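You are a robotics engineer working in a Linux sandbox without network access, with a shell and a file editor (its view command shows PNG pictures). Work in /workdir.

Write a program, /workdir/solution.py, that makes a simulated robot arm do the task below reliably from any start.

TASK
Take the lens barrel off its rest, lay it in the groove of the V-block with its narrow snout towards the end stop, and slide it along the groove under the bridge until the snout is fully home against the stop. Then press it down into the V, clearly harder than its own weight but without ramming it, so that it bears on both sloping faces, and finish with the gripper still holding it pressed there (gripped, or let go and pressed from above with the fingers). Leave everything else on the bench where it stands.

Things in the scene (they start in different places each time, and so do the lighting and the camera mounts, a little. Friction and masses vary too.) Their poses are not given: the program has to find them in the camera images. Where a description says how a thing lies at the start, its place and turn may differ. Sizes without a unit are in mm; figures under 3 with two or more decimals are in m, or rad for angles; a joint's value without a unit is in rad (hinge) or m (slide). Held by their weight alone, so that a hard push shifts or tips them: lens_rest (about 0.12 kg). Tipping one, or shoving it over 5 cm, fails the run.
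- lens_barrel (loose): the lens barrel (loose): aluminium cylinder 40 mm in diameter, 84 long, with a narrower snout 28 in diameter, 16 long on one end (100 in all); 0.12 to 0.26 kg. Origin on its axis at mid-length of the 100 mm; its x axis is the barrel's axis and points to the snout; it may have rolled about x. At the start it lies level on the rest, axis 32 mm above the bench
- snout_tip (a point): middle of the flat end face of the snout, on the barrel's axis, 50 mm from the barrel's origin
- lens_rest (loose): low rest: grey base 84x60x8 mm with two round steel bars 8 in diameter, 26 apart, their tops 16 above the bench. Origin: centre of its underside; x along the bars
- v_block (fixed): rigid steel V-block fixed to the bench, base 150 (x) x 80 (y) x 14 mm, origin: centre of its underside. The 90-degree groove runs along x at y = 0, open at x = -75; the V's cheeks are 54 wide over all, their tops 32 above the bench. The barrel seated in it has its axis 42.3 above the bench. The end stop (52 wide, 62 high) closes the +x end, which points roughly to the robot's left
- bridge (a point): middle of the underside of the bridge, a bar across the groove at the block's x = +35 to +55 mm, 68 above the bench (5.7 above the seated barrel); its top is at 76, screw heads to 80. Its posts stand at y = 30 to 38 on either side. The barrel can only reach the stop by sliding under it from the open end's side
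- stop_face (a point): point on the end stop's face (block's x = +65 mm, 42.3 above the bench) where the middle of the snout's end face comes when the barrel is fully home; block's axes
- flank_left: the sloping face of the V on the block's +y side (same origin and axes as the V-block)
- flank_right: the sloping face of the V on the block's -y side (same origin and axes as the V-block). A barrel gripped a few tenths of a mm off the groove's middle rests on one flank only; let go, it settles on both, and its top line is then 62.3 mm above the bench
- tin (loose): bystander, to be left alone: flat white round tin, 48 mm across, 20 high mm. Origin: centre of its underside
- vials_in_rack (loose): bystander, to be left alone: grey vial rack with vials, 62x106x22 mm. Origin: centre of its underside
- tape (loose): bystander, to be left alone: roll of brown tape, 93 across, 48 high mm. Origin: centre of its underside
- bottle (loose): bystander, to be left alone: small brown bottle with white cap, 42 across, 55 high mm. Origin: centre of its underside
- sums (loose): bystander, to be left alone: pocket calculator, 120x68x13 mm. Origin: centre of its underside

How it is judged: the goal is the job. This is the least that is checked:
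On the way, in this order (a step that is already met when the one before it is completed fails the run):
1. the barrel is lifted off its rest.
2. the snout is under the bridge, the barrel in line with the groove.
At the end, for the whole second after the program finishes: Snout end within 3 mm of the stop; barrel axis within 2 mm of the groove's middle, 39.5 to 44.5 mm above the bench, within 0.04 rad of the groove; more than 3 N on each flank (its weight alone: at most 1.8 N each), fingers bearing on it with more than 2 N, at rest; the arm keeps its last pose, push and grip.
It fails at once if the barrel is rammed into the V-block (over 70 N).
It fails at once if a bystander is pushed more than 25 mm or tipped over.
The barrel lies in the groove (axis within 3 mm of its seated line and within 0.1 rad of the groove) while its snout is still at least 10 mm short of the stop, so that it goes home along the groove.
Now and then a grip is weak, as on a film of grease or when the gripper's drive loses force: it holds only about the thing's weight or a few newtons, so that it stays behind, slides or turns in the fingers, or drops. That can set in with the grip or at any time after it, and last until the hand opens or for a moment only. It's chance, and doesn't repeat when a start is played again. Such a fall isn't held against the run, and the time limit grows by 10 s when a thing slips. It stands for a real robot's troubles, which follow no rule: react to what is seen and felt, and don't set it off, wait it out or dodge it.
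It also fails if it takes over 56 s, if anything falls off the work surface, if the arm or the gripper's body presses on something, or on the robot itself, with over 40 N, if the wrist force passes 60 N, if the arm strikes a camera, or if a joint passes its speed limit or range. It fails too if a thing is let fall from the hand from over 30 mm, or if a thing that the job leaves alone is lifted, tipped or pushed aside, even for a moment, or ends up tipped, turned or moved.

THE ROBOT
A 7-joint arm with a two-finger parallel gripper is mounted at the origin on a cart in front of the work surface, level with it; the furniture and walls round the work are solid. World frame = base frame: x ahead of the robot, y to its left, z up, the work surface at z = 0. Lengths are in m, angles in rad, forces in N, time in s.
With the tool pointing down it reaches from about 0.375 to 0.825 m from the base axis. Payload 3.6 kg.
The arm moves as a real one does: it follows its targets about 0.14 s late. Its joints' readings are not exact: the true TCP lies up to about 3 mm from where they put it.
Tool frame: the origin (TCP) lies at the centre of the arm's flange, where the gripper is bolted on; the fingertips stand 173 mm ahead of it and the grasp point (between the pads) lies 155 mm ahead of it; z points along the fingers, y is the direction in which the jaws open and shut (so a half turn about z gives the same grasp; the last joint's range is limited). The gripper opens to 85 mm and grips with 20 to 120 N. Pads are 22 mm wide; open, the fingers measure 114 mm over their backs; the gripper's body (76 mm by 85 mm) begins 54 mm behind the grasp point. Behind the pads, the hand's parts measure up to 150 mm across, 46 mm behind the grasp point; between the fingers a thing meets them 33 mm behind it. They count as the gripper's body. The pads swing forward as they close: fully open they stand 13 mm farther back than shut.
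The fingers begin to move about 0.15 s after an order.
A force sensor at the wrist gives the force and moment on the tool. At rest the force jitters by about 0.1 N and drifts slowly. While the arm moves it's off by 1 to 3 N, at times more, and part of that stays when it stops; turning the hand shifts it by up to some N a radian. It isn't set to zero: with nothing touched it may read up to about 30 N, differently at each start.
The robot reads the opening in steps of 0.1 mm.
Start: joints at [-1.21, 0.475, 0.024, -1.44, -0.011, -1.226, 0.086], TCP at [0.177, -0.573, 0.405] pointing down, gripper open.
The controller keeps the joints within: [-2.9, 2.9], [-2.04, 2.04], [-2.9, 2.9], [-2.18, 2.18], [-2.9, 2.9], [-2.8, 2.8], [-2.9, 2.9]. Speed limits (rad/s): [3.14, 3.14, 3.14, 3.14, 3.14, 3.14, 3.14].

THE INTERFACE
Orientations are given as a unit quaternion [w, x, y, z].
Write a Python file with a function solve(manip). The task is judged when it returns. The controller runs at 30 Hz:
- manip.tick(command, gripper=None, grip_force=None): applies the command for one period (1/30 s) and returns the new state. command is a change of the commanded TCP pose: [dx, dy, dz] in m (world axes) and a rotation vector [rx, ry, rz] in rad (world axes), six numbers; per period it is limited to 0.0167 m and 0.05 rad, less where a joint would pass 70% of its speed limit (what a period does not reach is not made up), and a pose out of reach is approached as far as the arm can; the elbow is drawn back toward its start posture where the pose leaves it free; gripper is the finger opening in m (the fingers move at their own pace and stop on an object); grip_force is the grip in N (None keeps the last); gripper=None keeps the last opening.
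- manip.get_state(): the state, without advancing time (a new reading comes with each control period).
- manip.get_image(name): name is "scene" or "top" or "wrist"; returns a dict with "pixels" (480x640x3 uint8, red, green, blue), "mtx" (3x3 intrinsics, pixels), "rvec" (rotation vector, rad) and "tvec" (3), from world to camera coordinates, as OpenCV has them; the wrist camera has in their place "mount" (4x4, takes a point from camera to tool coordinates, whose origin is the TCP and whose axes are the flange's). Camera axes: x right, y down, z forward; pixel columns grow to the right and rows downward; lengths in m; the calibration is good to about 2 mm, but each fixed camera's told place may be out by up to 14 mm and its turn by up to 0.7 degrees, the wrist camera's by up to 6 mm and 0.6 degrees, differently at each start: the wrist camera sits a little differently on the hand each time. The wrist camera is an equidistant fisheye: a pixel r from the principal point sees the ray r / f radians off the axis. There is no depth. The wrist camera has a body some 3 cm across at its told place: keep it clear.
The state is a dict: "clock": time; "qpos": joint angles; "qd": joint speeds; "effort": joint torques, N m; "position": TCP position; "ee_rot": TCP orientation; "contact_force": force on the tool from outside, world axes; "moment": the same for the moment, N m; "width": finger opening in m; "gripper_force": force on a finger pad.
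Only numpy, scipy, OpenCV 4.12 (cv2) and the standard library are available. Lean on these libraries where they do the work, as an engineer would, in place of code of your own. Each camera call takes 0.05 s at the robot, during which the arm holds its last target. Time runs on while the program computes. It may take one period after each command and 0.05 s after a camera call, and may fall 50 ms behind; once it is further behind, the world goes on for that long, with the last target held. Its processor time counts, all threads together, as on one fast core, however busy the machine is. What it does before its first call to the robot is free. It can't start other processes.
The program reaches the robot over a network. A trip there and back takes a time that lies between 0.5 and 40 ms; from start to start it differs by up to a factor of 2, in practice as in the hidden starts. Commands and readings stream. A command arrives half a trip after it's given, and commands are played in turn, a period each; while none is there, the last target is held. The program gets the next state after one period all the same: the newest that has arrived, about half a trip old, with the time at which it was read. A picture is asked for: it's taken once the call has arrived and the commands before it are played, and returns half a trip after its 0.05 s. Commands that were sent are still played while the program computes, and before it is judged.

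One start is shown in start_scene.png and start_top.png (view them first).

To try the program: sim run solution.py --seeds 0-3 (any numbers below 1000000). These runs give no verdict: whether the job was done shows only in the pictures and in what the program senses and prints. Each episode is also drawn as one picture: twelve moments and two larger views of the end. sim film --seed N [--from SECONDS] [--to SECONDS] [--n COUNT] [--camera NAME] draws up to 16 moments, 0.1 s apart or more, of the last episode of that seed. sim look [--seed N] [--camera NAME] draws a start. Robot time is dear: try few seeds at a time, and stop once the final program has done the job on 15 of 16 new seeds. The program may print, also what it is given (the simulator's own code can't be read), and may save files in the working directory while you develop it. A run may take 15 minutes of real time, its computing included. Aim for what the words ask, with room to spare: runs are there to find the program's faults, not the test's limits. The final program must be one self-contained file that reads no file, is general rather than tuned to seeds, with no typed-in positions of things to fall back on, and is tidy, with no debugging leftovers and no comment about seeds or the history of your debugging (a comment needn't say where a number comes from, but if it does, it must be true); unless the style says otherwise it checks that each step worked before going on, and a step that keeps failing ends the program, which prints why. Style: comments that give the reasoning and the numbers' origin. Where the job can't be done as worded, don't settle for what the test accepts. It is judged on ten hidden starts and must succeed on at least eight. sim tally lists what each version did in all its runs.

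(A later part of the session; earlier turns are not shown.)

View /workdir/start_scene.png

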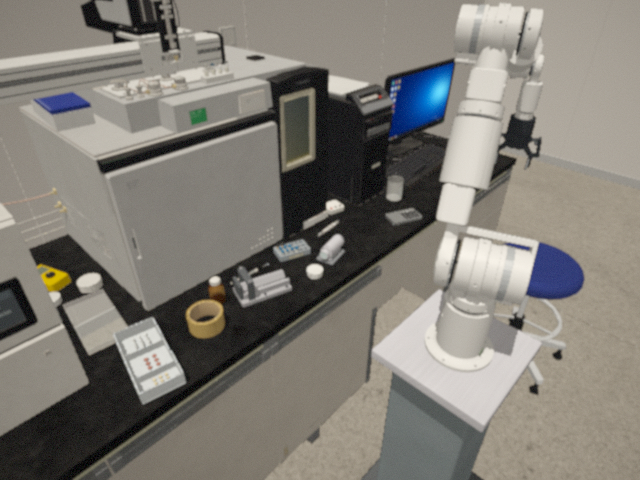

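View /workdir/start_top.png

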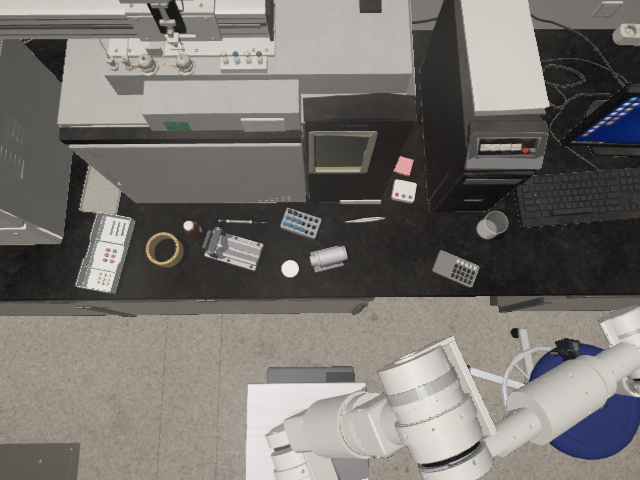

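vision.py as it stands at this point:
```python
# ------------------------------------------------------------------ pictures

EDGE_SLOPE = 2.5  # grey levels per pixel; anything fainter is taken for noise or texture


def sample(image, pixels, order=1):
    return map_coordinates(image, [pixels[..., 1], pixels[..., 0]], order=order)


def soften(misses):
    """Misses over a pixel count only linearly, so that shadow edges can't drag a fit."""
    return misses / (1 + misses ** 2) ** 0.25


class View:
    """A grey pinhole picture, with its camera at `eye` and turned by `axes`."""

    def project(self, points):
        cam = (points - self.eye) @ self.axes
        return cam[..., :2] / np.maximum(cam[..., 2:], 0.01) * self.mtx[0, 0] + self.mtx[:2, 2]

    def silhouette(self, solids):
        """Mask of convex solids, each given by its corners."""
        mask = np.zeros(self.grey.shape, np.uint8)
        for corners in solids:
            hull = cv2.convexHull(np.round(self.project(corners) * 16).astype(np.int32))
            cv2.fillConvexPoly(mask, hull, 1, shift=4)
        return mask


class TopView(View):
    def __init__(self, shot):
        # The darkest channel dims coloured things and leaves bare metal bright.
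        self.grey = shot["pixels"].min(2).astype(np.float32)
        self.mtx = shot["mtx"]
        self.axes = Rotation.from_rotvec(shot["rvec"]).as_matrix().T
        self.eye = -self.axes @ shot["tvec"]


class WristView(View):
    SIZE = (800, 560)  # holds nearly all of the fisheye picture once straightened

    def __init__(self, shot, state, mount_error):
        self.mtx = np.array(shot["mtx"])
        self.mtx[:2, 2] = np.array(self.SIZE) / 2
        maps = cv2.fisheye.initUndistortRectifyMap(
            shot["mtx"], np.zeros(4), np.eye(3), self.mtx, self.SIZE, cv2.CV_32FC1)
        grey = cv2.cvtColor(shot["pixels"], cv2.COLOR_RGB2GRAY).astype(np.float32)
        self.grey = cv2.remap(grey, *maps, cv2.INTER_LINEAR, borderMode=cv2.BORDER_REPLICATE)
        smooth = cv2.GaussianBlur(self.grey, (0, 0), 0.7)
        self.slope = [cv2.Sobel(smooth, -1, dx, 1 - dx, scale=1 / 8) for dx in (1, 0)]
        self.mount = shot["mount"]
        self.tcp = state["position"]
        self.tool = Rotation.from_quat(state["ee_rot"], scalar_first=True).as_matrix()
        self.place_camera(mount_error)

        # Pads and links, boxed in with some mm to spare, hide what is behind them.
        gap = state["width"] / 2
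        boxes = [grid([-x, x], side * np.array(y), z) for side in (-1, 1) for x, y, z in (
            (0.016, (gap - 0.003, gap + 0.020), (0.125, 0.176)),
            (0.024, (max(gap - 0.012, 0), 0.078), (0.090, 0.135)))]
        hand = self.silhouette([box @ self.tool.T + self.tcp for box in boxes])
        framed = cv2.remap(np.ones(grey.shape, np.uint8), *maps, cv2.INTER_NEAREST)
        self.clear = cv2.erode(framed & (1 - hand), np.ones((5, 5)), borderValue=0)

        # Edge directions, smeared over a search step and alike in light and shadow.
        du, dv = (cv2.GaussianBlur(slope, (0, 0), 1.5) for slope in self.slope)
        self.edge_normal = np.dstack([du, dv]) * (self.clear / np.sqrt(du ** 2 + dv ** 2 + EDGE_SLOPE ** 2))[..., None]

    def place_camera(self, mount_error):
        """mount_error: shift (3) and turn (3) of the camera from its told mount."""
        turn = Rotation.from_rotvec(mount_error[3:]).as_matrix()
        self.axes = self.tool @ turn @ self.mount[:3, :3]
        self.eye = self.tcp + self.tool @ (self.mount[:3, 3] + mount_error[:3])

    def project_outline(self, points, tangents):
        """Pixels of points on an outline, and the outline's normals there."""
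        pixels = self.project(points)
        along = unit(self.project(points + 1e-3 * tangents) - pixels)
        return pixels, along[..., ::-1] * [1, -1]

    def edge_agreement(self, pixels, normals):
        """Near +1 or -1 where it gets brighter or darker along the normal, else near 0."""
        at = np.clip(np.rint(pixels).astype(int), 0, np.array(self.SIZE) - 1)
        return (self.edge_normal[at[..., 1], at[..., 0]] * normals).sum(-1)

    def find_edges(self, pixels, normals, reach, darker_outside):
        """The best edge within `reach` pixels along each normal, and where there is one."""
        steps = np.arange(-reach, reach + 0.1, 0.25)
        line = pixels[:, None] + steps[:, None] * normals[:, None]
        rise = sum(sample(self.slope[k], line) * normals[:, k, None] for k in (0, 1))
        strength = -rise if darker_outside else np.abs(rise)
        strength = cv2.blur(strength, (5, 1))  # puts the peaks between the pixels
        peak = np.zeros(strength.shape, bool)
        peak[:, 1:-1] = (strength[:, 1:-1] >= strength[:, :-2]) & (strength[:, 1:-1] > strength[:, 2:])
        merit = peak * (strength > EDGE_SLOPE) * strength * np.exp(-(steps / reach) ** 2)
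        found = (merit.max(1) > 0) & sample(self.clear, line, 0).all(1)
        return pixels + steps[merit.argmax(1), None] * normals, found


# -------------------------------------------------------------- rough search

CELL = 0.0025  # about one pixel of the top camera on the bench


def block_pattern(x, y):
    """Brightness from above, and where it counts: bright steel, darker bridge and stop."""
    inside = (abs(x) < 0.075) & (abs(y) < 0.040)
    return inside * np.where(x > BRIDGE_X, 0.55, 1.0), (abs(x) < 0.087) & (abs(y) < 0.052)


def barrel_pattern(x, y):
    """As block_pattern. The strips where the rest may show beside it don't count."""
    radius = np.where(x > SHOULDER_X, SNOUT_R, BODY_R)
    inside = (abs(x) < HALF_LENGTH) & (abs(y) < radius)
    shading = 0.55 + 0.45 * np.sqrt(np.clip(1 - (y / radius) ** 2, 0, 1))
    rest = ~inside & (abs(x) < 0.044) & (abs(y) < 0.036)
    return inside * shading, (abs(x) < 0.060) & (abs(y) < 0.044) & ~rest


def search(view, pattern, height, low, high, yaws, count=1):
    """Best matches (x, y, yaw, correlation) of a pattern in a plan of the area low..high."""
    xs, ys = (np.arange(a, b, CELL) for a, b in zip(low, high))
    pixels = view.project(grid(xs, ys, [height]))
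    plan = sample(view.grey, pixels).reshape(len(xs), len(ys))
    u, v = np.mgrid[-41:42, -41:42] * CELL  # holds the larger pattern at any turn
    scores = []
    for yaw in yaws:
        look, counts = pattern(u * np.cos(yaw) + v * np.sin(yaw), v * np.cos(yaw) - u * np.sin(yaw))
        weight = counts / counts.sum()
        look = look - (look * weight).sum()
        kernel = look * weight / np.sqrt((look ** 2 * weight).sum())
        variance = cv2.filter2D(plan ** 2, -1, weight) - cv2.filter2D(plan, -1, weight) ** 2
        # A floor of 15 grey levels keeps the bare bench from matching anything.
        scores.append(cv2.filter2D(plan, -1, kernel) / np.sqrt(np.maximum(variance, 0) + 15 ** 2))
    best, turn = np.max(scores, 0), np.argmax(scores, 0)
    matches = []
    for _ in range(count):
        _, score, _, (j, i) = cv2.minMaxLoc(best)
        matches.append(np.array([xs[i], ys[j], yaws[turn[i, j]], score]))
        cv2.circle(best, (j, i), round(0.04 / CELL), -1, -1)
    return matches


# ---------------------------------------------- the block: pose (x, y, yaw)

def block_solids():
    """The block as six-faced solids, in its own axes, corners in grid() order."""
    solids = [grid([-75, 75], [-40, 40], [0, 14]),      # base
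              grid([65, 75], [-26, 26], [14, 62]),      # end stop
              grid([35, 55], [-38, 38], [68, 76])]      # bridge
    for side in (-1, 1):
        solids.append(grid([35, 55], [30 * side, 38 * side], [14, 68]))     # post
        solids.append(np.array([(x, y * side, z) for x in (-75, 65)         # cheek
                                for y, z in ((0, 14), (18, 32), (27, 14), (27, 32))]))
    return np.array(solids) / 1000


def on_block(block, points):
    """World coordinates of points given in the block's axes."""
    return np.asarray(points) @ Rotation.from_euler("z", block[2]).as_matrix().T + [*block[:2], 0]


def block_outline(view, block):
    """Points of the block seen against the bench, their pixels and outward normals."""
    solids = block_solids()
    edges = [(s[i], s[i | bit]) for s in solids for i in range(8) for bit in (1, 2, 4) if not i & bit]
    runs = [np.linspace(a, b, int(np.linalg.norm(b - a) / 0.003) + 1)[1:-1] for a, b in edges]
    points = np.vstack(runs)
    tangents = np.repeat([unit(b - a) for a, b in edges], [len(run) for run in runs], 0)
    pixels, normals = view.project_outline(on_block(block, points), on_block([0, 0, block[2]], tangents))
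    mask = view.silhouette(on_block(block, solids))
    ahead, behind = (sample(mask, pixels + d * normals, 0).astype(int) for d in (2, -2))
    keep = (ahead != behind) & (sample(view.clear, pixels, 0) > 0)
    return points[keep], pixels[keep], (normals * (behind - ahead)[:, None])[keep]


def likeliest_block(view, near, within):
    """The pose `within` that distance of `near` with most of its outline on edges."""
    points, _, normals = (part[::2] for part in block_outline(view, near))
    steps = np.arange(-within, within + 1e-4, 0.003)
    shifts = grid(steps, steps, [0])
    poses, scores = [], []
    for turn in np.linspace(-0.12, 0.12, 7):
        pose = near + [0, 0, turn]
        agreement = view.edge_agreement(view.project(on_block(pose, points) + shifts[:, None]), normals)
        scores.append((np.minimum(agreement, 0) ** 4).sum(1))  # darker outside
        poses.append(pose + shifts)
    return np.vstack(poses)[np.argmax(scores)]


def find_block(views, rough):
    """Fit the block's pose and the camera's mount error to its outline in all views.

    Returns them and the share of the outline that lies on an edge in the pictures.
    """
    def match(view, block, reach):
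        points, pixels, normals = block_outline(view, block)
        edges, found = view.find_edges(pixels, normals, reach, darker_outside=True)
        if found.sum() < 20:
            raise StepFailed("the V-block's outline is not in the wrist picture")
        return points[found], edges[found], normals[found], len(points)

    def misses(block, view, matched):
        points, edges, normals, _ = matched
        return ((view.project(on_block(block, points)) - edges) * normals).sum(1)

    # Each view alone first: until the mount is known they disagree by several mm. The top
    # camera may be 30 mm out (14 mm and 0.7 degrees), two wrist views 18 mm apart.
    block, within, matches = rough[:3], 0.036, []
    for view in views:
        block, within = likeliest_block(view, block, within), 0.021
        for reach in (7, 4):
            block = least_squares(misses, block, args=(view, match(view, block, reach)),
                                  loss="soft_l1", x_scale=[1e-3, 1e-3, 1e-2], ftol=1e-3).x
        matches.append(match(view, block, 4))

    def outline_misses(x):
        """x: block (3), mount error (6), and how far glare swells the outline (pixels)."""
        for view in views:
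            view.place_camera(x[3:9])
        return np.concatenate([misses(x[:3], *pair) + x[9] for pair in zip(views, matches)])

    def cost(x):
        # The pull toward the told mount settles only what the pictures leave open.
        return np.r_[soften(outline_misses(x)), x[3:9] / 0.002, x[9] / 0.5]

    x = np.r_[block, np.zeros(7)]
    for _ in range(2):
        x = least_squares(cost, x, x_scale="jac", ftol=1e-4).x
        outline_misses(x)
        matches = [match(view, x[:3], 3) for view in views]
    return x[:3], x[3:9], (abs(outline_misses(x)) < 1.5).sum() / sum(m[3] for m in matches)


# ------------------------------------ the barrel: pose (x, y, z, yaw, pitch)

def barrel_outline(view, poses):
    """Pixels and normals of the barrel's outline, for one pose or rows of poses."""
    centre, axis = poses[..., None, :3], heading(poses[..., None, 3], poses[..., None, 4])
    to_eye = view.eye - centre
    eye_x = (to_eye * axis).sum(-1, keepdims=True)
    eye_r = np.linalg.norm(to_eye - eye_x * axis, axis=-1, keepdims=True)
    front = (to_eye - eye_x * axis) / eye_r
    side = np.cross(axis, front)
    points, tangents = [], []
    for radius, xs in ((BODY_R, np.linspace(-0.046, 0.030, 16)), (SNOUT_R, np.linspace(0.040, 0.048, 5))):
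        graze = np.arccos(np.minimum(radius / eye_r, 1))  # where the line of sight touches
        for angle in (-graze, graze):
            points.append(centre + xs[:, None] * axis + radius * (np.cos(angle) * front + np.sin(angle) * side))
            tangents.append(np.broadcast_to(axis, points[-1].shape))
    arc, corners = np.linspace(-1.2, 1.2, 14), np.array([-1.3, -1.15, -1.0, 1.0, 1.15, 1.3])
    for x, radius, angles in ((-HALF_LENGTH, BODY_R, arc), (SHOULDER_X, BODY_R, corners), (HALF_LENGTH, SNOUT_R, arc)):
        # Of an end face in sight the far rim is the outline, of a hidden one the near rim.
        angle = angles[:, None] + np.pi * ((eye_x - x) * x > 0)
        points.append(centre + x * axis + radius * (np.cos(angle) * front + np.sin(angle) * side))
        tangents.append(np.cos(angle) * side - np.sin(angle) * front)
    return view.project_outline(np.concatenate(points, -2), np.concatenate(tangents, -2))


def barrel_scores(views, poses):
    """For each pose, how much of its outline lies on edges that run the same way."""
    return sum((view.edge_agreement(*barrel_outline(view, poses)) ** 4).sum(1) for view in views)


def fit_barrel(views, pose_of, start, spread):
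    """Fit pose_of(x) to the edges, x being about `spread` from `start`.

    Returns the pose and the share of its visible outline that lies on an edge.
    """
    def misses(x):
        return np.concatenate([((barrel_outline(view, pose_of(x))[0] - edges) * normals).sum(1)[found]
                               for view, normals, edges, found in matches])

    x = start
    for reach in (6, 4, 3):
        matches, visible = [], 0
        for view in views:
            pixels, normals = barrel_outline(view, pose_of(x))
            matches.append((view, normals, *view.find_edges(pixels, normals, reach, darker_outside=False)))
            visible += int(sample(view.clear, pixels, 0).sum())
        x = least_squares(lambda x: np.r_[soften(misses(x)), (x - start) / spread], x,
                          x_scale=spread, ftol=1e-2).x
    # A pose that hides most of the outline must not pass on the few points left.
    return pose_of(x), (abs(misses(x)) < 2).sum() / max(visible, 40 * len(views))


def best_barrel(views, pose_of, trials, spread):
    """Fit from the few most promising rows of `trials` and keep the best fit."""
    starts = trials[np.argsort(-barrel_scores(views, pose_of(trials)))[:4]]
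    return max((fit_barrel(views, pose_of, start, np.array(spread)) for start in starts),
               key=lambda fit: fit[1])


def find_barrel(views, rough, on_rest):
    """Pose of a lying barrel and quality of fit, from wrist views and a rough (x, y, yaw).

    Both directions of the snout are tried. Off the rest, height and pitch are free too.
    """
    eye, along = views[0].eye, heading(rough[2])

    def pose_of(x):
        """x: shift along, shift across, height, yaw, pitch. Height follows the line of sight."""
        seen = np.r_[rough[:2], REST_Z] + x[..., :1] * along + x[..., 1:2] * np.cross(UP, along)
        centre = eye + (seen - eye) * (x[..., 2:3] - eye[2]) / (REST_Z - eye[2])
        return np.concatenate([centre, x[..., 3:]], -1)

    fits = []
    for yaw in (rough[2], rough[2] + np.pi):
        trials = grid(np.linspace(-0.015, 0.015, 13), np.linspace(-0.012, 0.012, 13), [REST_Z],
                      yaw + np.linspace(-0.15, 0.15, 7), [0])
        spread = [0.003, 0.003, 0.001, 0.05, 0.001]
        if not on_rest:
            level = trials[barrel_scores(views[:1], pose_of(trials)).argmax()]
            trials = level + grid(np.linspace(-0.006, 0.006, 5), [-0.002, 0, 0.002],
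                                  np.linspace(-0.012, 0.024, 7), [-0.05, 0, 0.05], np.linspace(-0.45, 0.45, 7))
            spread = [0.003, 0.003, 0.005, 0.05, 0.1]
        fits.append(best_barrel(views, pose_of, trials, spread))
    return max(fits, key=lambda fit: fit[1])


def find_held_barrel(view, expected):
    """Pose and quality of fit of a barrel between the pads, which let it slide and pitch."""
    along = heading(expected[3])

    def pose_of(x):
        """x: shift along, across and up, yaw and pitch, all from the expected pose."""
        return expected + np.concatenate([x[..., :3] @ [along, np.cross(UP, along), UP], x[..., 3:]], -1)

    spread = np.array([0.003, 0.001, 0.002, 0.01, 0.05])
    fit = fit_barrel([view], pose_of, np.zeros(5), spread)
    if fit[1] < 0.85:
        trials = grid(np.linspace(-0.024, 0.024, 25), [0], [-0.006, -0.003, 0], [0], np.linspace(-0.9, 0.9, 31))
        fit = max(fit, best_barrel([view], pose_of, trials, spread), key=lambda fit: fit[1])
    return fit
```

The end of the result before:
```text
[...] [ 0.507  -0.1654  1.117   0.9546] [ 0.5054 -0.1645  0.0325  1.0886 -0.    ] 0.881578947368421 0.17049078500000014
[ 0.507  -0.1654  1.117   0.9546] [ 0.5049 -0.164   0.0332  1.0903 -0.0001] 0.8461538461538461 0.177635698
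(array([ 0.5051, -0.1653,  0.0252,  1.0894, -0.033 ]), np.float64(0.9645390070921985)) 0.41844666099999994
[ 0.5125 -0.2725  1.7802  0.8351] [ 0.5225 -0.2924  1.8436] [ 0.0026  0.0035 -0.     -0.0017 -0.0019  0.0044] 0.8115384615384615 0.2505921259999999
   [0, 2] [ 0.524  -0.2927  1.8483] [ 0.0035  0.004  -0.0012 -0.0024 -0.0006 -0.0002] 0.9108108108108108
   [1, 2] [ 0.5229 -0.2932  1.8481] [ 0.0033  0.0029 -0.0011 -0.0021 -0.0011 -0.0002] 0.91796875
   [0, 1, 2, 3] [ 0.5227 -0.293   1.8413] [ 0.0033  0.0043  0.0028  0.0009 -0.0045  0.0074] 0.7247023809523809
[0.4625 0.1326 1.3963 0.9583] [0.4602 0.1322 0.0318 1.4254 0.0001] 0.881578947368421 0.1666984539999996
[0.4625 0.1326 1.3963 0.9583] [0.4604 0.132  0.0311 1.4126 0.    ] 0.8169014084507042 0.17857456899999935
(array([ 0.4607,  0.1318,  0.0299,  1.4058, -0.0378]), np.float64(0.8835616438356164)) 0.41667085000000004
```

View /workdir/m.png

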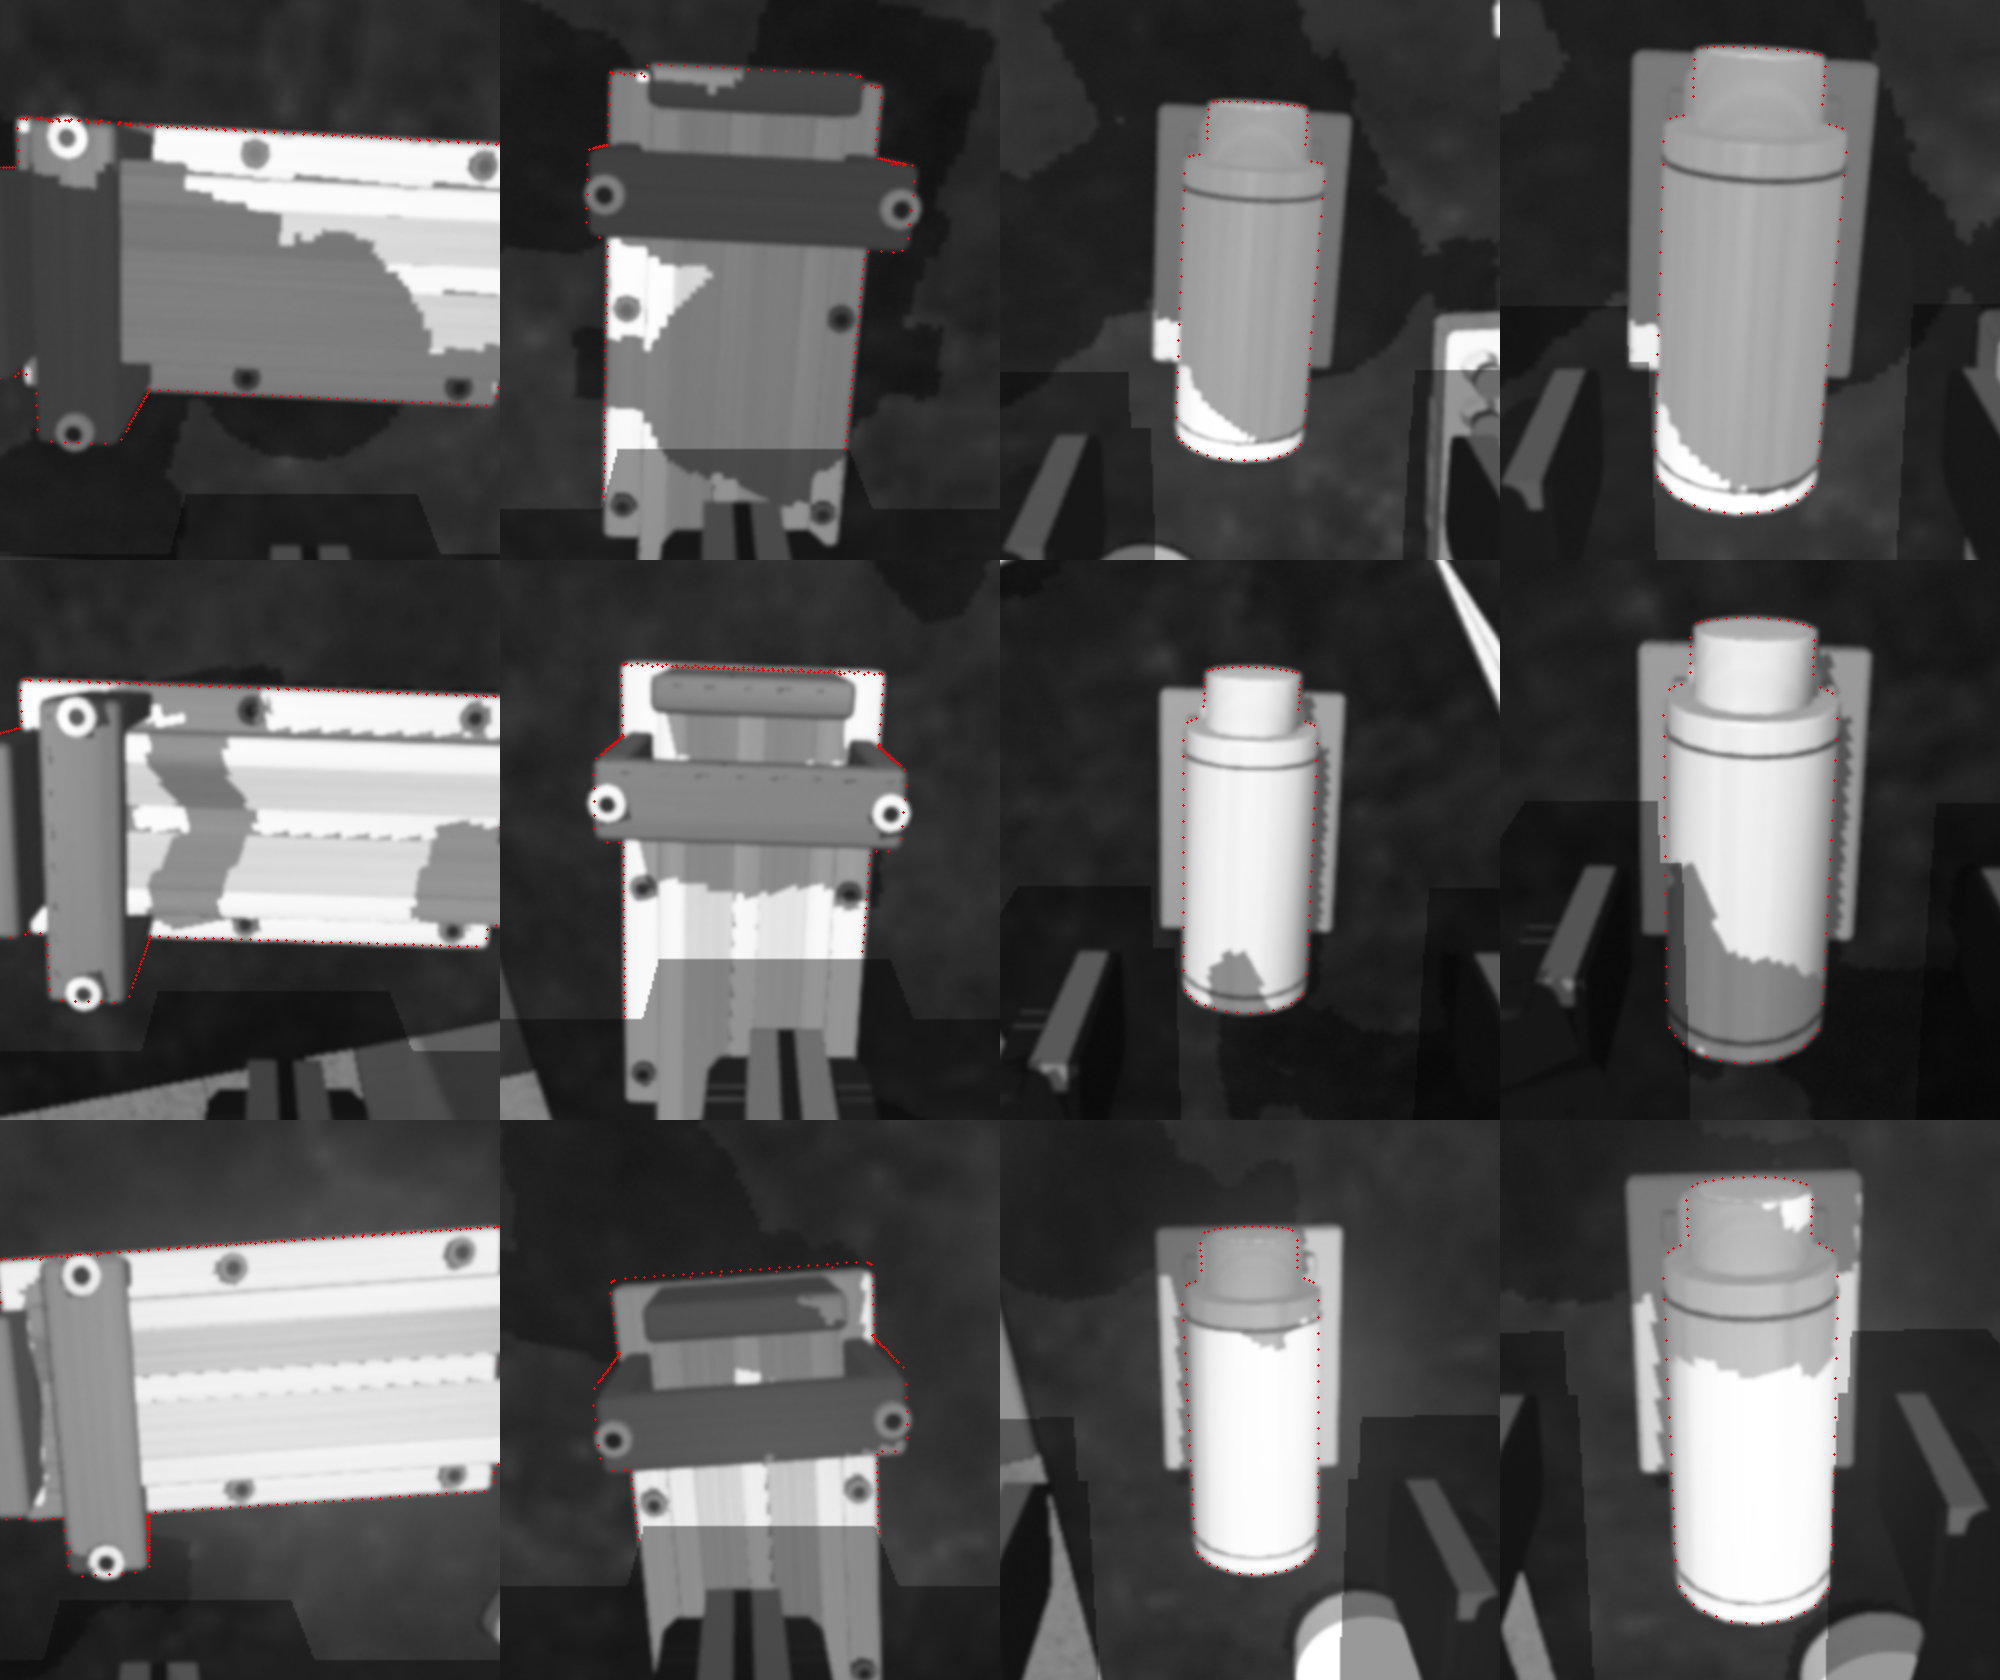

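```bash
cd /workdir; cat > motion.py <<'E'
# ------------------------------------------------------------------- the arm

PERIOD = 1 / 30
FORCE_LIMIT = 30.0  # a free move stops here, short of the 40 N that the hand may press with
YIELD = 0.0005      # m/s per N of force error


def hand_rotation(angles):
    """Hand pointing down with its x at a yaw, then rolled about that x."""
    return Rotation.from_euler("ZX", [angles[0], np.pi + angles[1]])


def reachable_yaw(yaw, place):
    """The last joint is centred when the hand's x points away from the base: unwrap about that."""
    outward = np.arctan2(place[1], place[0])
    return outward + wrap(yaw - outward)


class Arm:
    """Moves the `tip`: the point where the fingertips meet when shut."""

    def __init__(self, manip):
        self.manip = manip
        self.state = manip.get_state()
        self.goal = self.tip
        ahead = self.rotation.apply([1, 0, 0])
        self.angles = np.array([np.arctan2(ahead[1], ahead[0]), 0.0])
        self.force_zero = self.state["contact_force"]
        self.mount_error = np.zeros(6)

    @property
    def rotation(self):
        return Rotation.from_quat(self.state["ee_rot"], scalar_first=True)

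    @property
    def tip(self):
        return self.state["position"] + self.rotation.apply(FINGER_LENGTH * UP)

    @property
    def force(self):
        return self.state["contact_force"] - self.force_zero

    def step(self, shift=(0, 0, 0), turn=(0, 0), **gripper):
        spin = hand_rotation(self.angles + turn) * hand_rotation(self.angles).inv()
        self.state = self.manip.tick(np.r_[shift, spin.as_rotvec()], **gripper)
        self.goal, self.angles = self.goal + shift, self.angles + turn

    def hold(self, seconds):
        """Stand still; returns the mean force."""
        forces = []
        for _ in range(round(seconds / PERIOD)):
            self.step()
            forces.append(self.force)
        return np.mean(forces, 0)

    def zero_force(self):
        self.force_zero = self.force_zero + self.hold(0.13)

    def fingers(self, opening, force=20):
        """Order an opening and wait until the fingers stand still."""
        self.step(gripper=opening, grip_force=force)
        self.hold(0.27)  # they start 0.15 s late, plus the network's trip
        for _ in range(20):
            before = self.state["width"]
            self.hold(0.1)
            if abs(self.state["width"] - before) < 0.00025:
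                return

    def move(self, tip, yaw=None, roll=0.0, speed=0.35, check=None):
        """Straight move with a cosine speed profile that peaks at `speed`."""
        angles = self.angles if yaw is None else np.array([reachable_yaw(yaw, tip), roll])
        shift, turn = tip - self.goal, angles - self.angles
        distance = np.linalg.norm(shift)
        # At most 1.4 rad/s (the controller drops what passes 1.5) and 1 m/s^2.
        seconds = max(np.pi / 2 * max(distance / speed, np.linalg.norm(turn) / 1.4),
                      np.pi * np.sqrt(distance / 2), 0.1)
        for share in np.diff(-np.cos(np.linspace(0, np.pi, int(seconds / PERIOD) + 2))) / 2:
            self.step(share * shift, share * turn)
            if np.linalg.norm(self.force) > FORCE_LIMIT and self.force @ shift < 0:
                self.step(self.tip - self.goal)
                raise StepFailed("the hand ran into something")
            if check:
                check()

    def settle(self, seconds=0.5):
        """Let the arm catch up, then trim out the mm or so that it stops short by."""
        self.hold(0.23)
        for _ in range(round(seconds / PERIOD)):
            turn = (hand_rotation(self.angles) * self.rotation.inv()).as_rotvec()
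            miss = self.goal - self.tip
            if np.linalg.norm(miss) < 0.0003 and np.linalg.norm(turn) < 0.003:
                break
            # Commands turn the hand about the flange. A tenth per period suits the 0.14 s lag.
            swing = np.cross(turn, self.rotation.apply(FINGER_LENGTH * UP))
            self.state = self.manip.tick(0.1 * np.r_[miss - swing, turn])
        self.zero_force()

    def feel(self, direction, expected, beyond, force, comply=None, speed=0.04):
        """Advance until `force` resists; True if it did within expected + beyond.

        The arm runs on for 0.2 s after a stop, so it creeps for the last 4 mm before the
        contact is expected. comply() gives a velocity to add, from the force.
        """
        start, pace = self.tip, 0.0
        for _ in range(round(8 / PERIOD)):
            left = expected - (self.tip - start) @ direction
            resistance = -self.force @ direction
            if resistance > force:
                self.step(-0.15 * pace * direction)  # take back what the arm still had to go
                return True
            if left < -beyond:
                return False
            pace = min(np.clip(2.5 * (left - 0.002), 0.006, speed), pace + 0.3 * PERIOD)
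            self.step((pace * direction + (comply() if comply else 0)) * PERIOD)
        return False

    def yielding(self, direction, push=0.0):
        """Velocity along `direction` that brings the hand's push that way to `push`."""
        return direction * np.clip(YIELD * (push + self.force @ direction), -0.008, 0.008)

    def look(self):
        shot = self.manip.get_image("wrist")
        self.state = self.manip.get_state()
        return WristView(shot, self.state, self.mount_error)


# ------------------------------------------------------------------- the job

BENCH_AREA = (0.33, -0.62), (0.72, 0.62)  # searched for things: the free strip within reach
INSTRUMENT_X = 0.65     # the instrument's front, 0.65 to 0.67 in top pictures, bounds the strip
LOOK_Z = 0.125          # tip height for travel: a held barrel clears the 80 mm bridge by 30 mm
APPROACH_OPENING = 0.058
GRIP_FORCE = 70.0
# The centre of mass is at x = -3.7 mm. Just behind it the barrel has little cause to turn,
# and the pads end up 15 mm short of the bridge.
GRIP_X = -0.006
# The V's cheeks are 10.3 mm below the seated axis. The pads stand about 1.5 mm back at
# 40 mm opening, so they reach 6.5 mm past the axis: 3 mm of height error fit either way.
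GRIP_DEPTH = 0.008
LAY_X = BRIDGE_X - 0.008 - HALF_LENGTH  # the snout comes down 8 mm short of the bridge
HOME_X = STOP_X - HALF_LENGTH
TOLERANCE = 0.004       # on felt positions: the arm's 3 mm and 1 mm for the camera
TOUCH_FORCE = 5.0       # above the 1 to 3 N that the sensor is off by in motion
STOP_FORCE = 12.0       # well above the groove's friction, far below ramming
PRESS_FORCE = 16.0      # over 6 N on each flank even at a friction coefficient of 1
GOOD_FIT = 0.68         # right fits of the barrel scored above 0.8, wrong ones up to 0.6


class Job:
    def __init__(self, manip):
        self.manip = manip
        self.arm = Arm(manip)
        self.block = None
        self.top_error = np.zeros(2)  # to be added to what the top camera says
        self.held = None              # the barrel's centre (from the tip) and axis, in hand axes

    # Where things are.

    @property
    def along(self):
        return heading(self.block[2])

    @property
    def across(self):
        return np.cross(UP, self.along)

    def in_block(self, point):
        return np.array([self.along, self.across, UP]) @ (point - [*self.block[:2], 0])

    def in_groove(self, barrel):
        x, y, z = self.in_block(barrel[:3])
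        return (-0.07 < x < HOME_X + TOLERANCE and abs(y) < TOLERANCE and abs(z - SEAT_Z) < 0.008
                and heading(*barrel[3:]) @ self.along > np.cos(0.12))

    def survey(self):
        """Measure the block and the camera's mount. Returns the barrel's rough pose."""
        top = TopView(self.manip.get_image("top"))
        # The stop points roughly to the robot's left; the snout may point anywhere.
        block = search(top, block_pattern, 0.02, np.radians(np.arange(30, 151, 6)))[0]
        barrel = search(top, barrel_pattern, REST_Z, np.radians(np.arange(0, 360, 8)))[0]
        views = []
        for height in (LOOK_Z, LOOK_Z + 0.03):
            # A half turn shows the mount's shift; standing at different places, its turn.
            for turn, back in ((-np.pi, 0.04), (-np.pi / 2, 0.05), (0, 0.03)):
                yaw = block[2] + turn
                self.arm.move(np.r_[block[:2], height] - back * heading(yaw), yaw, speed=0.45)
                self.arm.settle(0)
                views.append(self.arm.look())
            self.block, mount_error, quality = find_block(views[-3:], block)
            print(f"block at {self.block.round(4)}, fit {quality:.2f}")
            if quality > 0.55:
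                self.arm.mount_error = mount_error
                self.top_error = self.block[:2] - block[:2]
                return barrel[:3] + [*self.top_error, 0]
        raise StepFailed("the V-block's outline does not fit the wrist pictures")

    def hand_yaw(self, place, yaw):
        """Camera over the snout, unless the last joint's range or the instrument forbids it."""
        twist = abs(wrap(yaw - np.arctan2(place[1], place[0])))
        camera_x = place[0] + 0.075 * np.cos(yaw) + 0.03  # told mount, body and some room
        return yaw if twist < 2.7 and camera_x < INSTRUMENT_X else yaw + np.pi

    def inspect(self, rough, on_rest):
        """The barrel's pose from wrist pictures above a rough one, or None if it's not there."""
        yaw = self.hand_yaw(rough, rough[2])
        self.arm.step(gripper=APPROACH_OPENING, grip_force=20)
        views = []
        for back in (0.01,) if on_rest else (0.09, 0.01):  # an unknown height takes two views
            tip = np.r_[rough[:2], LOOK_Z - 0.02] - back * heading(yaw)
            tip[0] = min(tip[0], INSTRUMENT_X - 0.08)
            self.arm.move(tip, yaw, speed=0.45)
            self.arm.settle(0)
            views.insert(0, self.arm.look())
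        barrel, quality = find_barrel(views, rough, on_rest)
        print(f"barrel at {barrel.round(4)}, fit {quality:.2f}")
        if quality < GOOD_FIT:
            return None
        # Lying level on a known support, its height is known better than it is seen.
        support = SEAT_Z if self.in_groove(barrel) else min(BODY_R, REST_Z, key=lambda z: abs(z - barrel[2]))
        if abs(barrel[4]) < 0.1 and abs(barrel[2] - support) < 0.008:
            barrel[[2, 4]] = support, 0
        return barrel

    def find_again(self, last_seen):
        """Look where the barrel last lay, then with the top camera over the whole bench."""
        barrel = None if last_seen is None else self.inspect(last_seen, on_rest=False)
        if barrel is not None:
            return barrel
        # Drawn in to the near end of its reach, the arm hides least of the bench.
        for bearing in (-0.9, 0.9) if self.arm.tip[1] < 0 else (0.9, -0.9):
            self.arm.move(np.array([0.45, self.arm.goal[1] * (bearing * self.arm.goal[1] > 0), 0.17]))
            self.arm.move(0.45 * heading(bearing) + 0.17 * UP, np.clip(self.arm.angles[0], bearing - 2.4, bearing + 2.4), speed=0.45)
            top = TopView(self.manip.get_image("top"))
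            for match in search(top, barrel_pattern, REST_Z, np.radians(np.arange(0, 360, 8)), count=2):
                print('cand', match)
                barrel = self.inspect(match[:3] + [*self.top_error, 0], on_rest=False)
                if barrel is not None:
                    return barrel
        raise StepFailed("the barrel is nowhere to be seen")

    # The barrel in the hand.

    def check_grip(self):
        if self.arm.state["width"] < SNOUT_R:
            raise StepFailed("the barrel is not between the fingers")

    def note_held(self, barrel):
        to_hand = self.arm.rotation.inv()
        self.held = to_hand.apply([barrel[:3] - self.arm.tip, heading(*barrel[3:])])

    def held_pose(self):
        centre, axis = self.arm.rotation.apply(self.held)
        return np.r_[self.arm.tip + centre, np.arctan2(axis[1], axis[0]), np.arcsin(axis[2])]

    def has_slipped(self):
        """Look at the barrel in the hand. If it has moved there, note its new pose."""
        view = self.arm.look()
        self.check_grip()
        expected = self.held_pose()
        seen, quality = find_held_barrel(view, expected)
        shift = seen[:3] - expected[:3]
        print('held', (seen - expected).round(4), round(quality, 2), self.arm.state['width'], self.arm.state['gripper_force'])
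        # Height and pitch show less sharply from above than a slide does.
        moved = np.linalg.norm(shift[:2]) > 0.003 or abs(shift[2]) > 0.005 or abs(seen[4] - expected[4]) > 0.08
        if moved and quality > 0.5:
            self.note_held(seen)
        return moved or quality <= 0.5

    # The steps.

    def pick(self, barrel):
        arm = self.arm
        axis = heading(*barrel[3:])
        centre = barrel[:3] + GRIP_X * axis
        yaw = self.hand_yaw(centre, barrel[3])
        # Close to the instrument the hand, 75 mm to either side some 55 mm up, leans away.
        overlap = centre[0] + 0.075 * abs(np.sin(yaw)) - INSTRUMENT_X
        roll = -np.sign(np.sin(yaw)) * np.clip(overlap / 0.055, 0, 0.3)
        down = hand_rotation([yaw, roll]).apply(UP)
        arm.move(centre - (BODY_R + 0.012) * down, yaw, roll, speed=0.2)
        arm.settle()
        grip = centre + GRIP_DEPTH * down
        arm.move(grip, speed=0.05, check=self.check_untouched)
        arm.settle(0.3)
        arm.fingers(0.0, GRIP_FORCE)
        print('grip', arm.state['width'], arm.state['gripper_force'], arm.force)
        if abs(arm.state["width"] - 2 * BODY_R) > 0.003:
            raise StepFailed(f"the fingers closed to {1000 * arm.state['width']:.1f} mm, not on the barrel's body")
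        self.note_held(barrel)
        self.has_slipped()

        # A short lift first: from here a badly held barrel can simply be put back.
        arm.move(grip + 0.015 * UP, speed=0.05, check=self.check_grip)
        arm.hold(0.2)
        if self.has_slipped() or arm.state["gripper_force"] < GRIP_FORCE / 4:
            arm.feel(-UP, 0.015, 0, TOUCH_FORCE)
            raise StepFailed("the grip does not hold the barrel")

    def check_untouched(self):
        if np.linalg.norm(self.arm.force) > TOUCH_FORCE:
            self.arm.step(self.arm.tip - self.arm.goal)
            raise StepFailed("the fingers came down on something")

    def lay_in_groove(self):
        """Carry the barrel over and seat it. Returns whether the grip is still as it was taken."""
        arm = self.arm
        arm.move(np.array([min(arm.goal[0], INSTRUMENT_X - 0.08), arm.goal[1], LOOK_Z - 0.01]), speed=0.2, check=self.check_grip)
        yaw = self.block[2] + (0 if self.held[1, 0] > 0 else np.pi)

        def tip_for(height):
            return on_block(self.block, [LAY_X, 0, height]) - hand_rotation([yaw, 0]).apply(self.held[0] * [1, 0, 1])

        arm.move(np.r_[tip_for(0)[:2], arm.goal[2]], yaw, check=self.check_grip)
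        arm.settle(0)
        firm = not self.has_slipped()
        tilt = abs(self.held_pose()[4])
        clearance = 0.012 + HALF_LENGTH * np.sin(tilt)
        arm.move(np.r_[tip_for(0)[:2], arm.goal[2]])
        arm.move(tip_for(SEAT_Z + clearance), speed=0.08, check=self.check_grip)
        arm.settle()
        force = TOUCH_FORCE
        if tilt > 0.05:
            # In the lightest grip it turns level when its low end is pressed onto the V.
            arm.step(gripper=0.0, grip_force=20)
            firm, force = False, PRESS_FORCE
        # Giving way sideways lets the V centre it.
        touched = arm.feel(-UP, clearance, TOLERANCE + 0.002, force, lambda: arm.yielding(self.across))
        for _ in range(12 * touched):
            arm.step((arm.yielding(self.across) + arm.yielding(-UP, TOUCH_FORCE)) * PERIOD)
        self.check_grip()
        high = self.held_pose()[2] - SEAT_Z
        print('seat', touched, self.in_block(self.held_pose()[:3]).round(4), arm.force)
        if high > TOLERANCE:
            raise StepFailed(f"the barrel stopped {1000 * high:.1f} mm above its seat")
        return firm and touched

    def slide_home(self):
        """Slide the gripped barrel along the V. Returns whether the stop was felt where it is."""
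        arm = self.arm

        def gap():
            return HOME_X - self.in_block(self.held_pose()[:3])[0]

        def ride():
            return arm.yielding(self.across) + arm.yielding(-UP, 3.0)

        stopped = arm.feel(self.along, gap(), TOLERANCE, STOP_FORCE, ride, speed=0.025)
        print(f"slide ended {1000 * gap():.1f} mm from where the stop was seen, pushing {-arm.force @ self.along:.1f} N")
        home = stopped and abs(gap()) < TOLERANCE
        # Ease off first, or the arm would spring forward as the fingers open.
        for _ in range(12):
            arm.step((ride() + arm.yielding(self.along, 3.0 * home)) * PERIOD)
        return home

    def withdraw(self, height):
        """Open the hand and raise it."""
        self.arm.fingers(0.05)
        self.held = None
        self.arm.move(np.r_[self.arm.goal[:2], max(height, self.arm.goal[2])], speed=0.2)

    def push_home(self, barrel):
        """Push a barrel that lies in the groove home by its rear face, with the fingers shut."""
        arm = self.arm
        behind = HALF_LENGTH + PAD_HALF_WIDTH
        start = on_block(self.block, [self.in_block(barrel[:3])[0] - behind - 0.007, 0, SEAT_Z])
        arm.step(gripper=0.0, grip_force=GRIP_FORCE)
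        arm.move(np.r_[start[:2], arm.goal[2]], self.block[2])
        arm.move(start + (BODY_R + 0.01) * UP)
        arm.settle()
        arm.move(start, speed=0.05, check=self.check_untouched)
        arm.settle(0)

        def gap():
            return HOME_X - behind - self.in_block(arm.tip)[0]

        stopped = arm.feel(self.along, gap(), TOLERANCE, STOP_FORCE, speed=0.025)
        short = gap()
        print(f"push ended {1000 * short:.1f} mm from where the stop was seen")
        arm.move(arm.goal - 0.006 * self.along)
        if not stopped or abs(short) > TOLERANCE:
            raise StepFailed("pushing did not bring the barrel up against the stop")
        arm.move(arm.goal + (BODY_R + 0.01) * UP)

    def press(self):
        """Press on the middle of the free barrel's body: unheld, it bears on both flanks."""
        arm = self.arm
        top = SEAT_Z + BODY_R
        arm.step(gripper=0.0, grip_force=GRIP_FORCE)
        arm.move(on_block(self.block, [HOME_X - 0.010, 0, top + 0.008]))
        arm.fingers(0.0, GRIP_FORCE)
        arm.settle()
        if not arm.feel(-UP, 0.008, TOLERANCE, TOUCH_FORCE) or abs(arm.tip[2] - top) > TOLERANCE:
            raise StepFailed("the fingers did not meet the barrel at its seated height")
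        for _ in range(45):
            arm.step((arm.yielding(-UP, PRESS_FORCE) + arm.yielding(self.across)) * PERIOD)
        force = arm.hold(0.4)
        print('press', self.in_block(arm.tip).round(4), force @ self.along, force @ self.across)
        if force[2] - abs(force @ self.across) < 0.6 * PRESS_FORCE or abs(arm.tip[2] - top) > TOLERANCE:
            raise StepFailed("the press does not hold")
        print(f"done: barrel home and pressed with {force[2]:.1f} N")

    def run(self):
        last_seen = self.survey()
        barrel = self.inspect(last_seen, on_rest=True)
        for _ in range(5):
            try:
                if barrel is None:
                    barrel = self.find_again(last_seen)
                last_seen = barrel[[0, 1, 3]]
                if self.in_groove(barrel):
                    self.push_home(barrel)
                else:
                    self.pick(barrel)
                    last_seen = None
                    if not (self.lay_in_groove() and self.slide_home()):
                        raise StepFailed("the barrel slipped in the fingers before it was home")
                    self.withdraw(SEAT_Z + BODY_R + 0.010)
                last_seen = np.r_[on_block(self.block, [HOME_X, 0, 0])[:2], self.block[2]]
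                self.press()
                return
            except StepFailed as trouble:
                print(f"{self.arm.state['clock']:.1f} s: {trouble}")
                if last_seen is None and self.held is not None and np.linalg.norm(self.in_block(self.arm.tip)[:2]) < 0.06:
                    last_seen = self.held_pose()[[0, 1, 3]]
                self.withdraw(LOOK_Z - 0.02)
                barrel = None
        raise StepFailed("five attempts failed")


def solve(manip):
    try:
        Job(manip).run()
    except StepFailed as trouble:
        print(f"giving up: {trouble}")
E
python3 - <<'E'
s=open('vision.py').read()
s=s.replace("def search(view, pattern, height, low, high, yaws, count=1)","def search(view, pattern, height, yaws, count=1)").replace("in a plan of the area low..high","in a plan of the bench").replace("zip(low, high)","zip(*BENCH_AREA)")
open('vision.py','w').write(s)
E
cat > devtail.py <<'E'

import pickle,os
np.set_printoptions(precision=4,suppress=True,linewidth=200)
class Rec:
    def __init__(s,m): s.m=m;s.log=[];s.ims=[];s.hook=None
    def get_state(s): return s.m.get_state()
    def tick(s,c,**k):
        if s.hook: k=s.hook(k)
        st=s.m.tick(c,**k);s.log.append((np.array(c),k,st));return st
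    def get_image(s,n):
        i=s.m.get_image(n);s.ims.append((n,i,s.m.get_state()));return i
MARK=[]
def _mark(name):
    f=getattr(Job,name)
    def g(self,*a,**k):
        MARK.append((name,round(self.arm.state['clock'],1)));return f(self,*a,**k)
    setattr(Job,name,g)
for n in 'survey inspect find_again pick lay_in_groove slide_home withdraw push_home press'.split(): _mark(n)
def inject(r,j): pass
def solve(m):
    r=Rec(m);j=Job(r);inject(r,j)
    try: j.run()
    except StepFailed as e: print('giving up',e)
    finally:
        name='d/r_%d.pkl'%(abs(r.ims[0][1]['tvec'][1])*1e5)
        print(name,j.arm.mount_error,' '.join('%s@%s'%x for x in MARK))
        pickle.dump((r.log,r.ims,j.block,j.arm.mount_error,MARK),open(name,'wb'))
E
cat > mk.sh <<'E'
cat head.py vision.py motion.py > solution.py; cat solution.py devtail.py > dev.py
E
sh mk.sh; sim run dev.py --seeds 1-2
```

```text
seed 1: stopped at 45.58 s: the arm or the gripper's body pressed on something with over 40 N (arm wrist1 on computer_tower_c1) (45.58 s, 3.83 s of it while the program computed)
  peaks (forces smoothed over 0.04 s; joint_speed as a share of its limit): {'wrist_N': 43.82, 'joint_speed': 0.5}
  printed:
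    block at [ 0.5225 -0.2932  1.8443], fit 0.84
    barrel at [0.4606 0.1321 0.0321 1.4135 0.    ], fit 0.92
    grip 0.037665 69.88385438919067 [-0.9919 -0.0361  4.8995]
    held [ 0.0008 -0.0004 -0.0038  0.0098  0.0642] 0.95 0.037665 69.98534560203552
    held [ 0.0008 -0.0005 -0.0049  0.0014  0.0412] 0.9 0.037665 70.29798030853271
    held [-0.0018  0.0099  0.0004 -0.0112 -0.1482] 0.73 0.037665 70.30468583106995
    seat True [-0.0234  0.      0.0422] [-2.9902  2.6811 17.5669]
    22.3 s: the barrel slipped in the fingers before it was home
    barrel at [ 0.5309 -0.3251  0.0413  1.8492 -0.0335], fit 0.78
    push ended 0.3 mm from where the stop was seen
    34.1 s: the hand ran into something
    barrel at [ 0.5204 -0.2851  0.0421  1.852  -0.0756], fit 0.61
    cand [0.45   0.155  1.117  0.8367]
    barrel at [ 0.4681  0.1289  0.0191  1.3048 -0.5057], fit 0.39
    cand [ 0.5625 -0.505   5.4454  0.7802]
    d/r_48212.pkl [ 0.0028  0.0039 -0.0017  0.0003  0.0006  0.0028] survey@0.0 inspect@7.5 pick@9.8 lay_in_groove@14.7 withdraw@22.3 find_again@23.3 inspect@23.3 push_home@25.5 press@33.6 withdraw@34.1 find_again@35.2 inspect@35.2 inspect@39.3 inspect@43.1
seed 2: ran (66.36 s, 4.13 s of it while the program computed)
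  peaks (forces smoothed over 0.04 s; joint_speed as a share of its limit): {'wrist_N': 19.83, 'joint_speed': 0.48}
  printed:
    block at [0.4719 0.2095 1.3247], fit 0.87
    barrel at [ 0.5055 -0.1636  0.0323  1.0815  0.    ], fit 0.86
    grip 0.037665 71.16670846939087 [-0.2812 -0.1142 10.065 ]
    held [-0.0008 -0.0011 -0.0034 -0.0015  0.0026] 0.88 0.037665 71.13765478134155
    held [-0.0007 -0.0016 -0.0054  0.0068  0.0435] 0.85 0.037665 70.31679511070251
    16.7 s: the grip does not hold the barrel
    barrel at [ 0.5035 -0.1628  0.0323  1.084   0.0322], fit 0.87
    grip 0.037665 70.68085312843323 [0.1378 0.7694 7.8696]
    held [-0.0004 -0.001  -0.0054  0.0032  0.0311] 0.93 0.039015 26.695541739463806
    held [-0.      0.0004 -0.0052 -0.0073 -0.3486] 0.8 0.034425 13.501009047031403
    25.1 s: the grip does not hold the barrel
    barrel at [ 0.5014 -0.1628  0.0323  1.0801  0.0324], fit 0.88
    grip 0.037665 70.59404969215393 [-0.1583 -0.1864 12.4921]
    held [-0.0004 -0.0003 -0.0024 -0.0001 -0.008 ] 0.85 0.037665 70.59138536453247
    held [-0.0004 -0.001  -0.0058  0.0054  0.0196] 0.88 0.037665 70.31631588935852
    34.3 s: the grip does not hold the barrel
    barrel at [ 0.4995 -0.1615  0.0326  1.0751  0.0383], fit 0.88
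    grip 0.037665 70.54639935493469 [-0.1854  0.2207 12.7004]
    held [-0.0005 -0.001  -0.006  -0.0024  0.0111] 0.88 0.037665 70.54288387298584
    held [-0.0001  0.     -0.0004  0.0065 -0.0062] 0.79 0.037665 70.3105115890503
    held [-0.0002  0.0002  0.0032  0.0026  0.0878] 1.0 0.037665 70.42876482009888
    seat True [-0.0234 -0.0002  0.0394] [ 3.3187  1.0361 12.1572]
    49.3 s: the barrel slipped in the fingers before it was home
    barrel at [0.4666 0.1861 0.0427 1.3275 0.0393], fit 0.90
    push ended -0.1 mm from where the stop was seen
    press [0.005  0.0001 0.0616] -0.6954461803693571 1.0791601526008996
    done: barrel home and pressed with 19.4 N
    d/r_51238.pkl [ 0.0043 -0.0019 -0.0039  0.0011  0.0044  0.0014] survey@0.0 inspect@8.9 pick@11.0 withdraw@16.7 find_again@17.8 inspect@17.8 pick@20.0 withdraw@25.1 find_again@26.2 inspect@26.2 pick@28.4 withdraw@34.3 find_again@35.3 inspect@35.3 pick@37.5 lay_in_groove@42.5 withdraw@49.3 find_again@50.3 inspect@50.3 push_home@52.5 press@60.2
seed 1 drawn, picture: /workdir/pics/film_13_1.png
seed 2 drawn, picture: /workdir/pics/film_13_2.png
2 run
```

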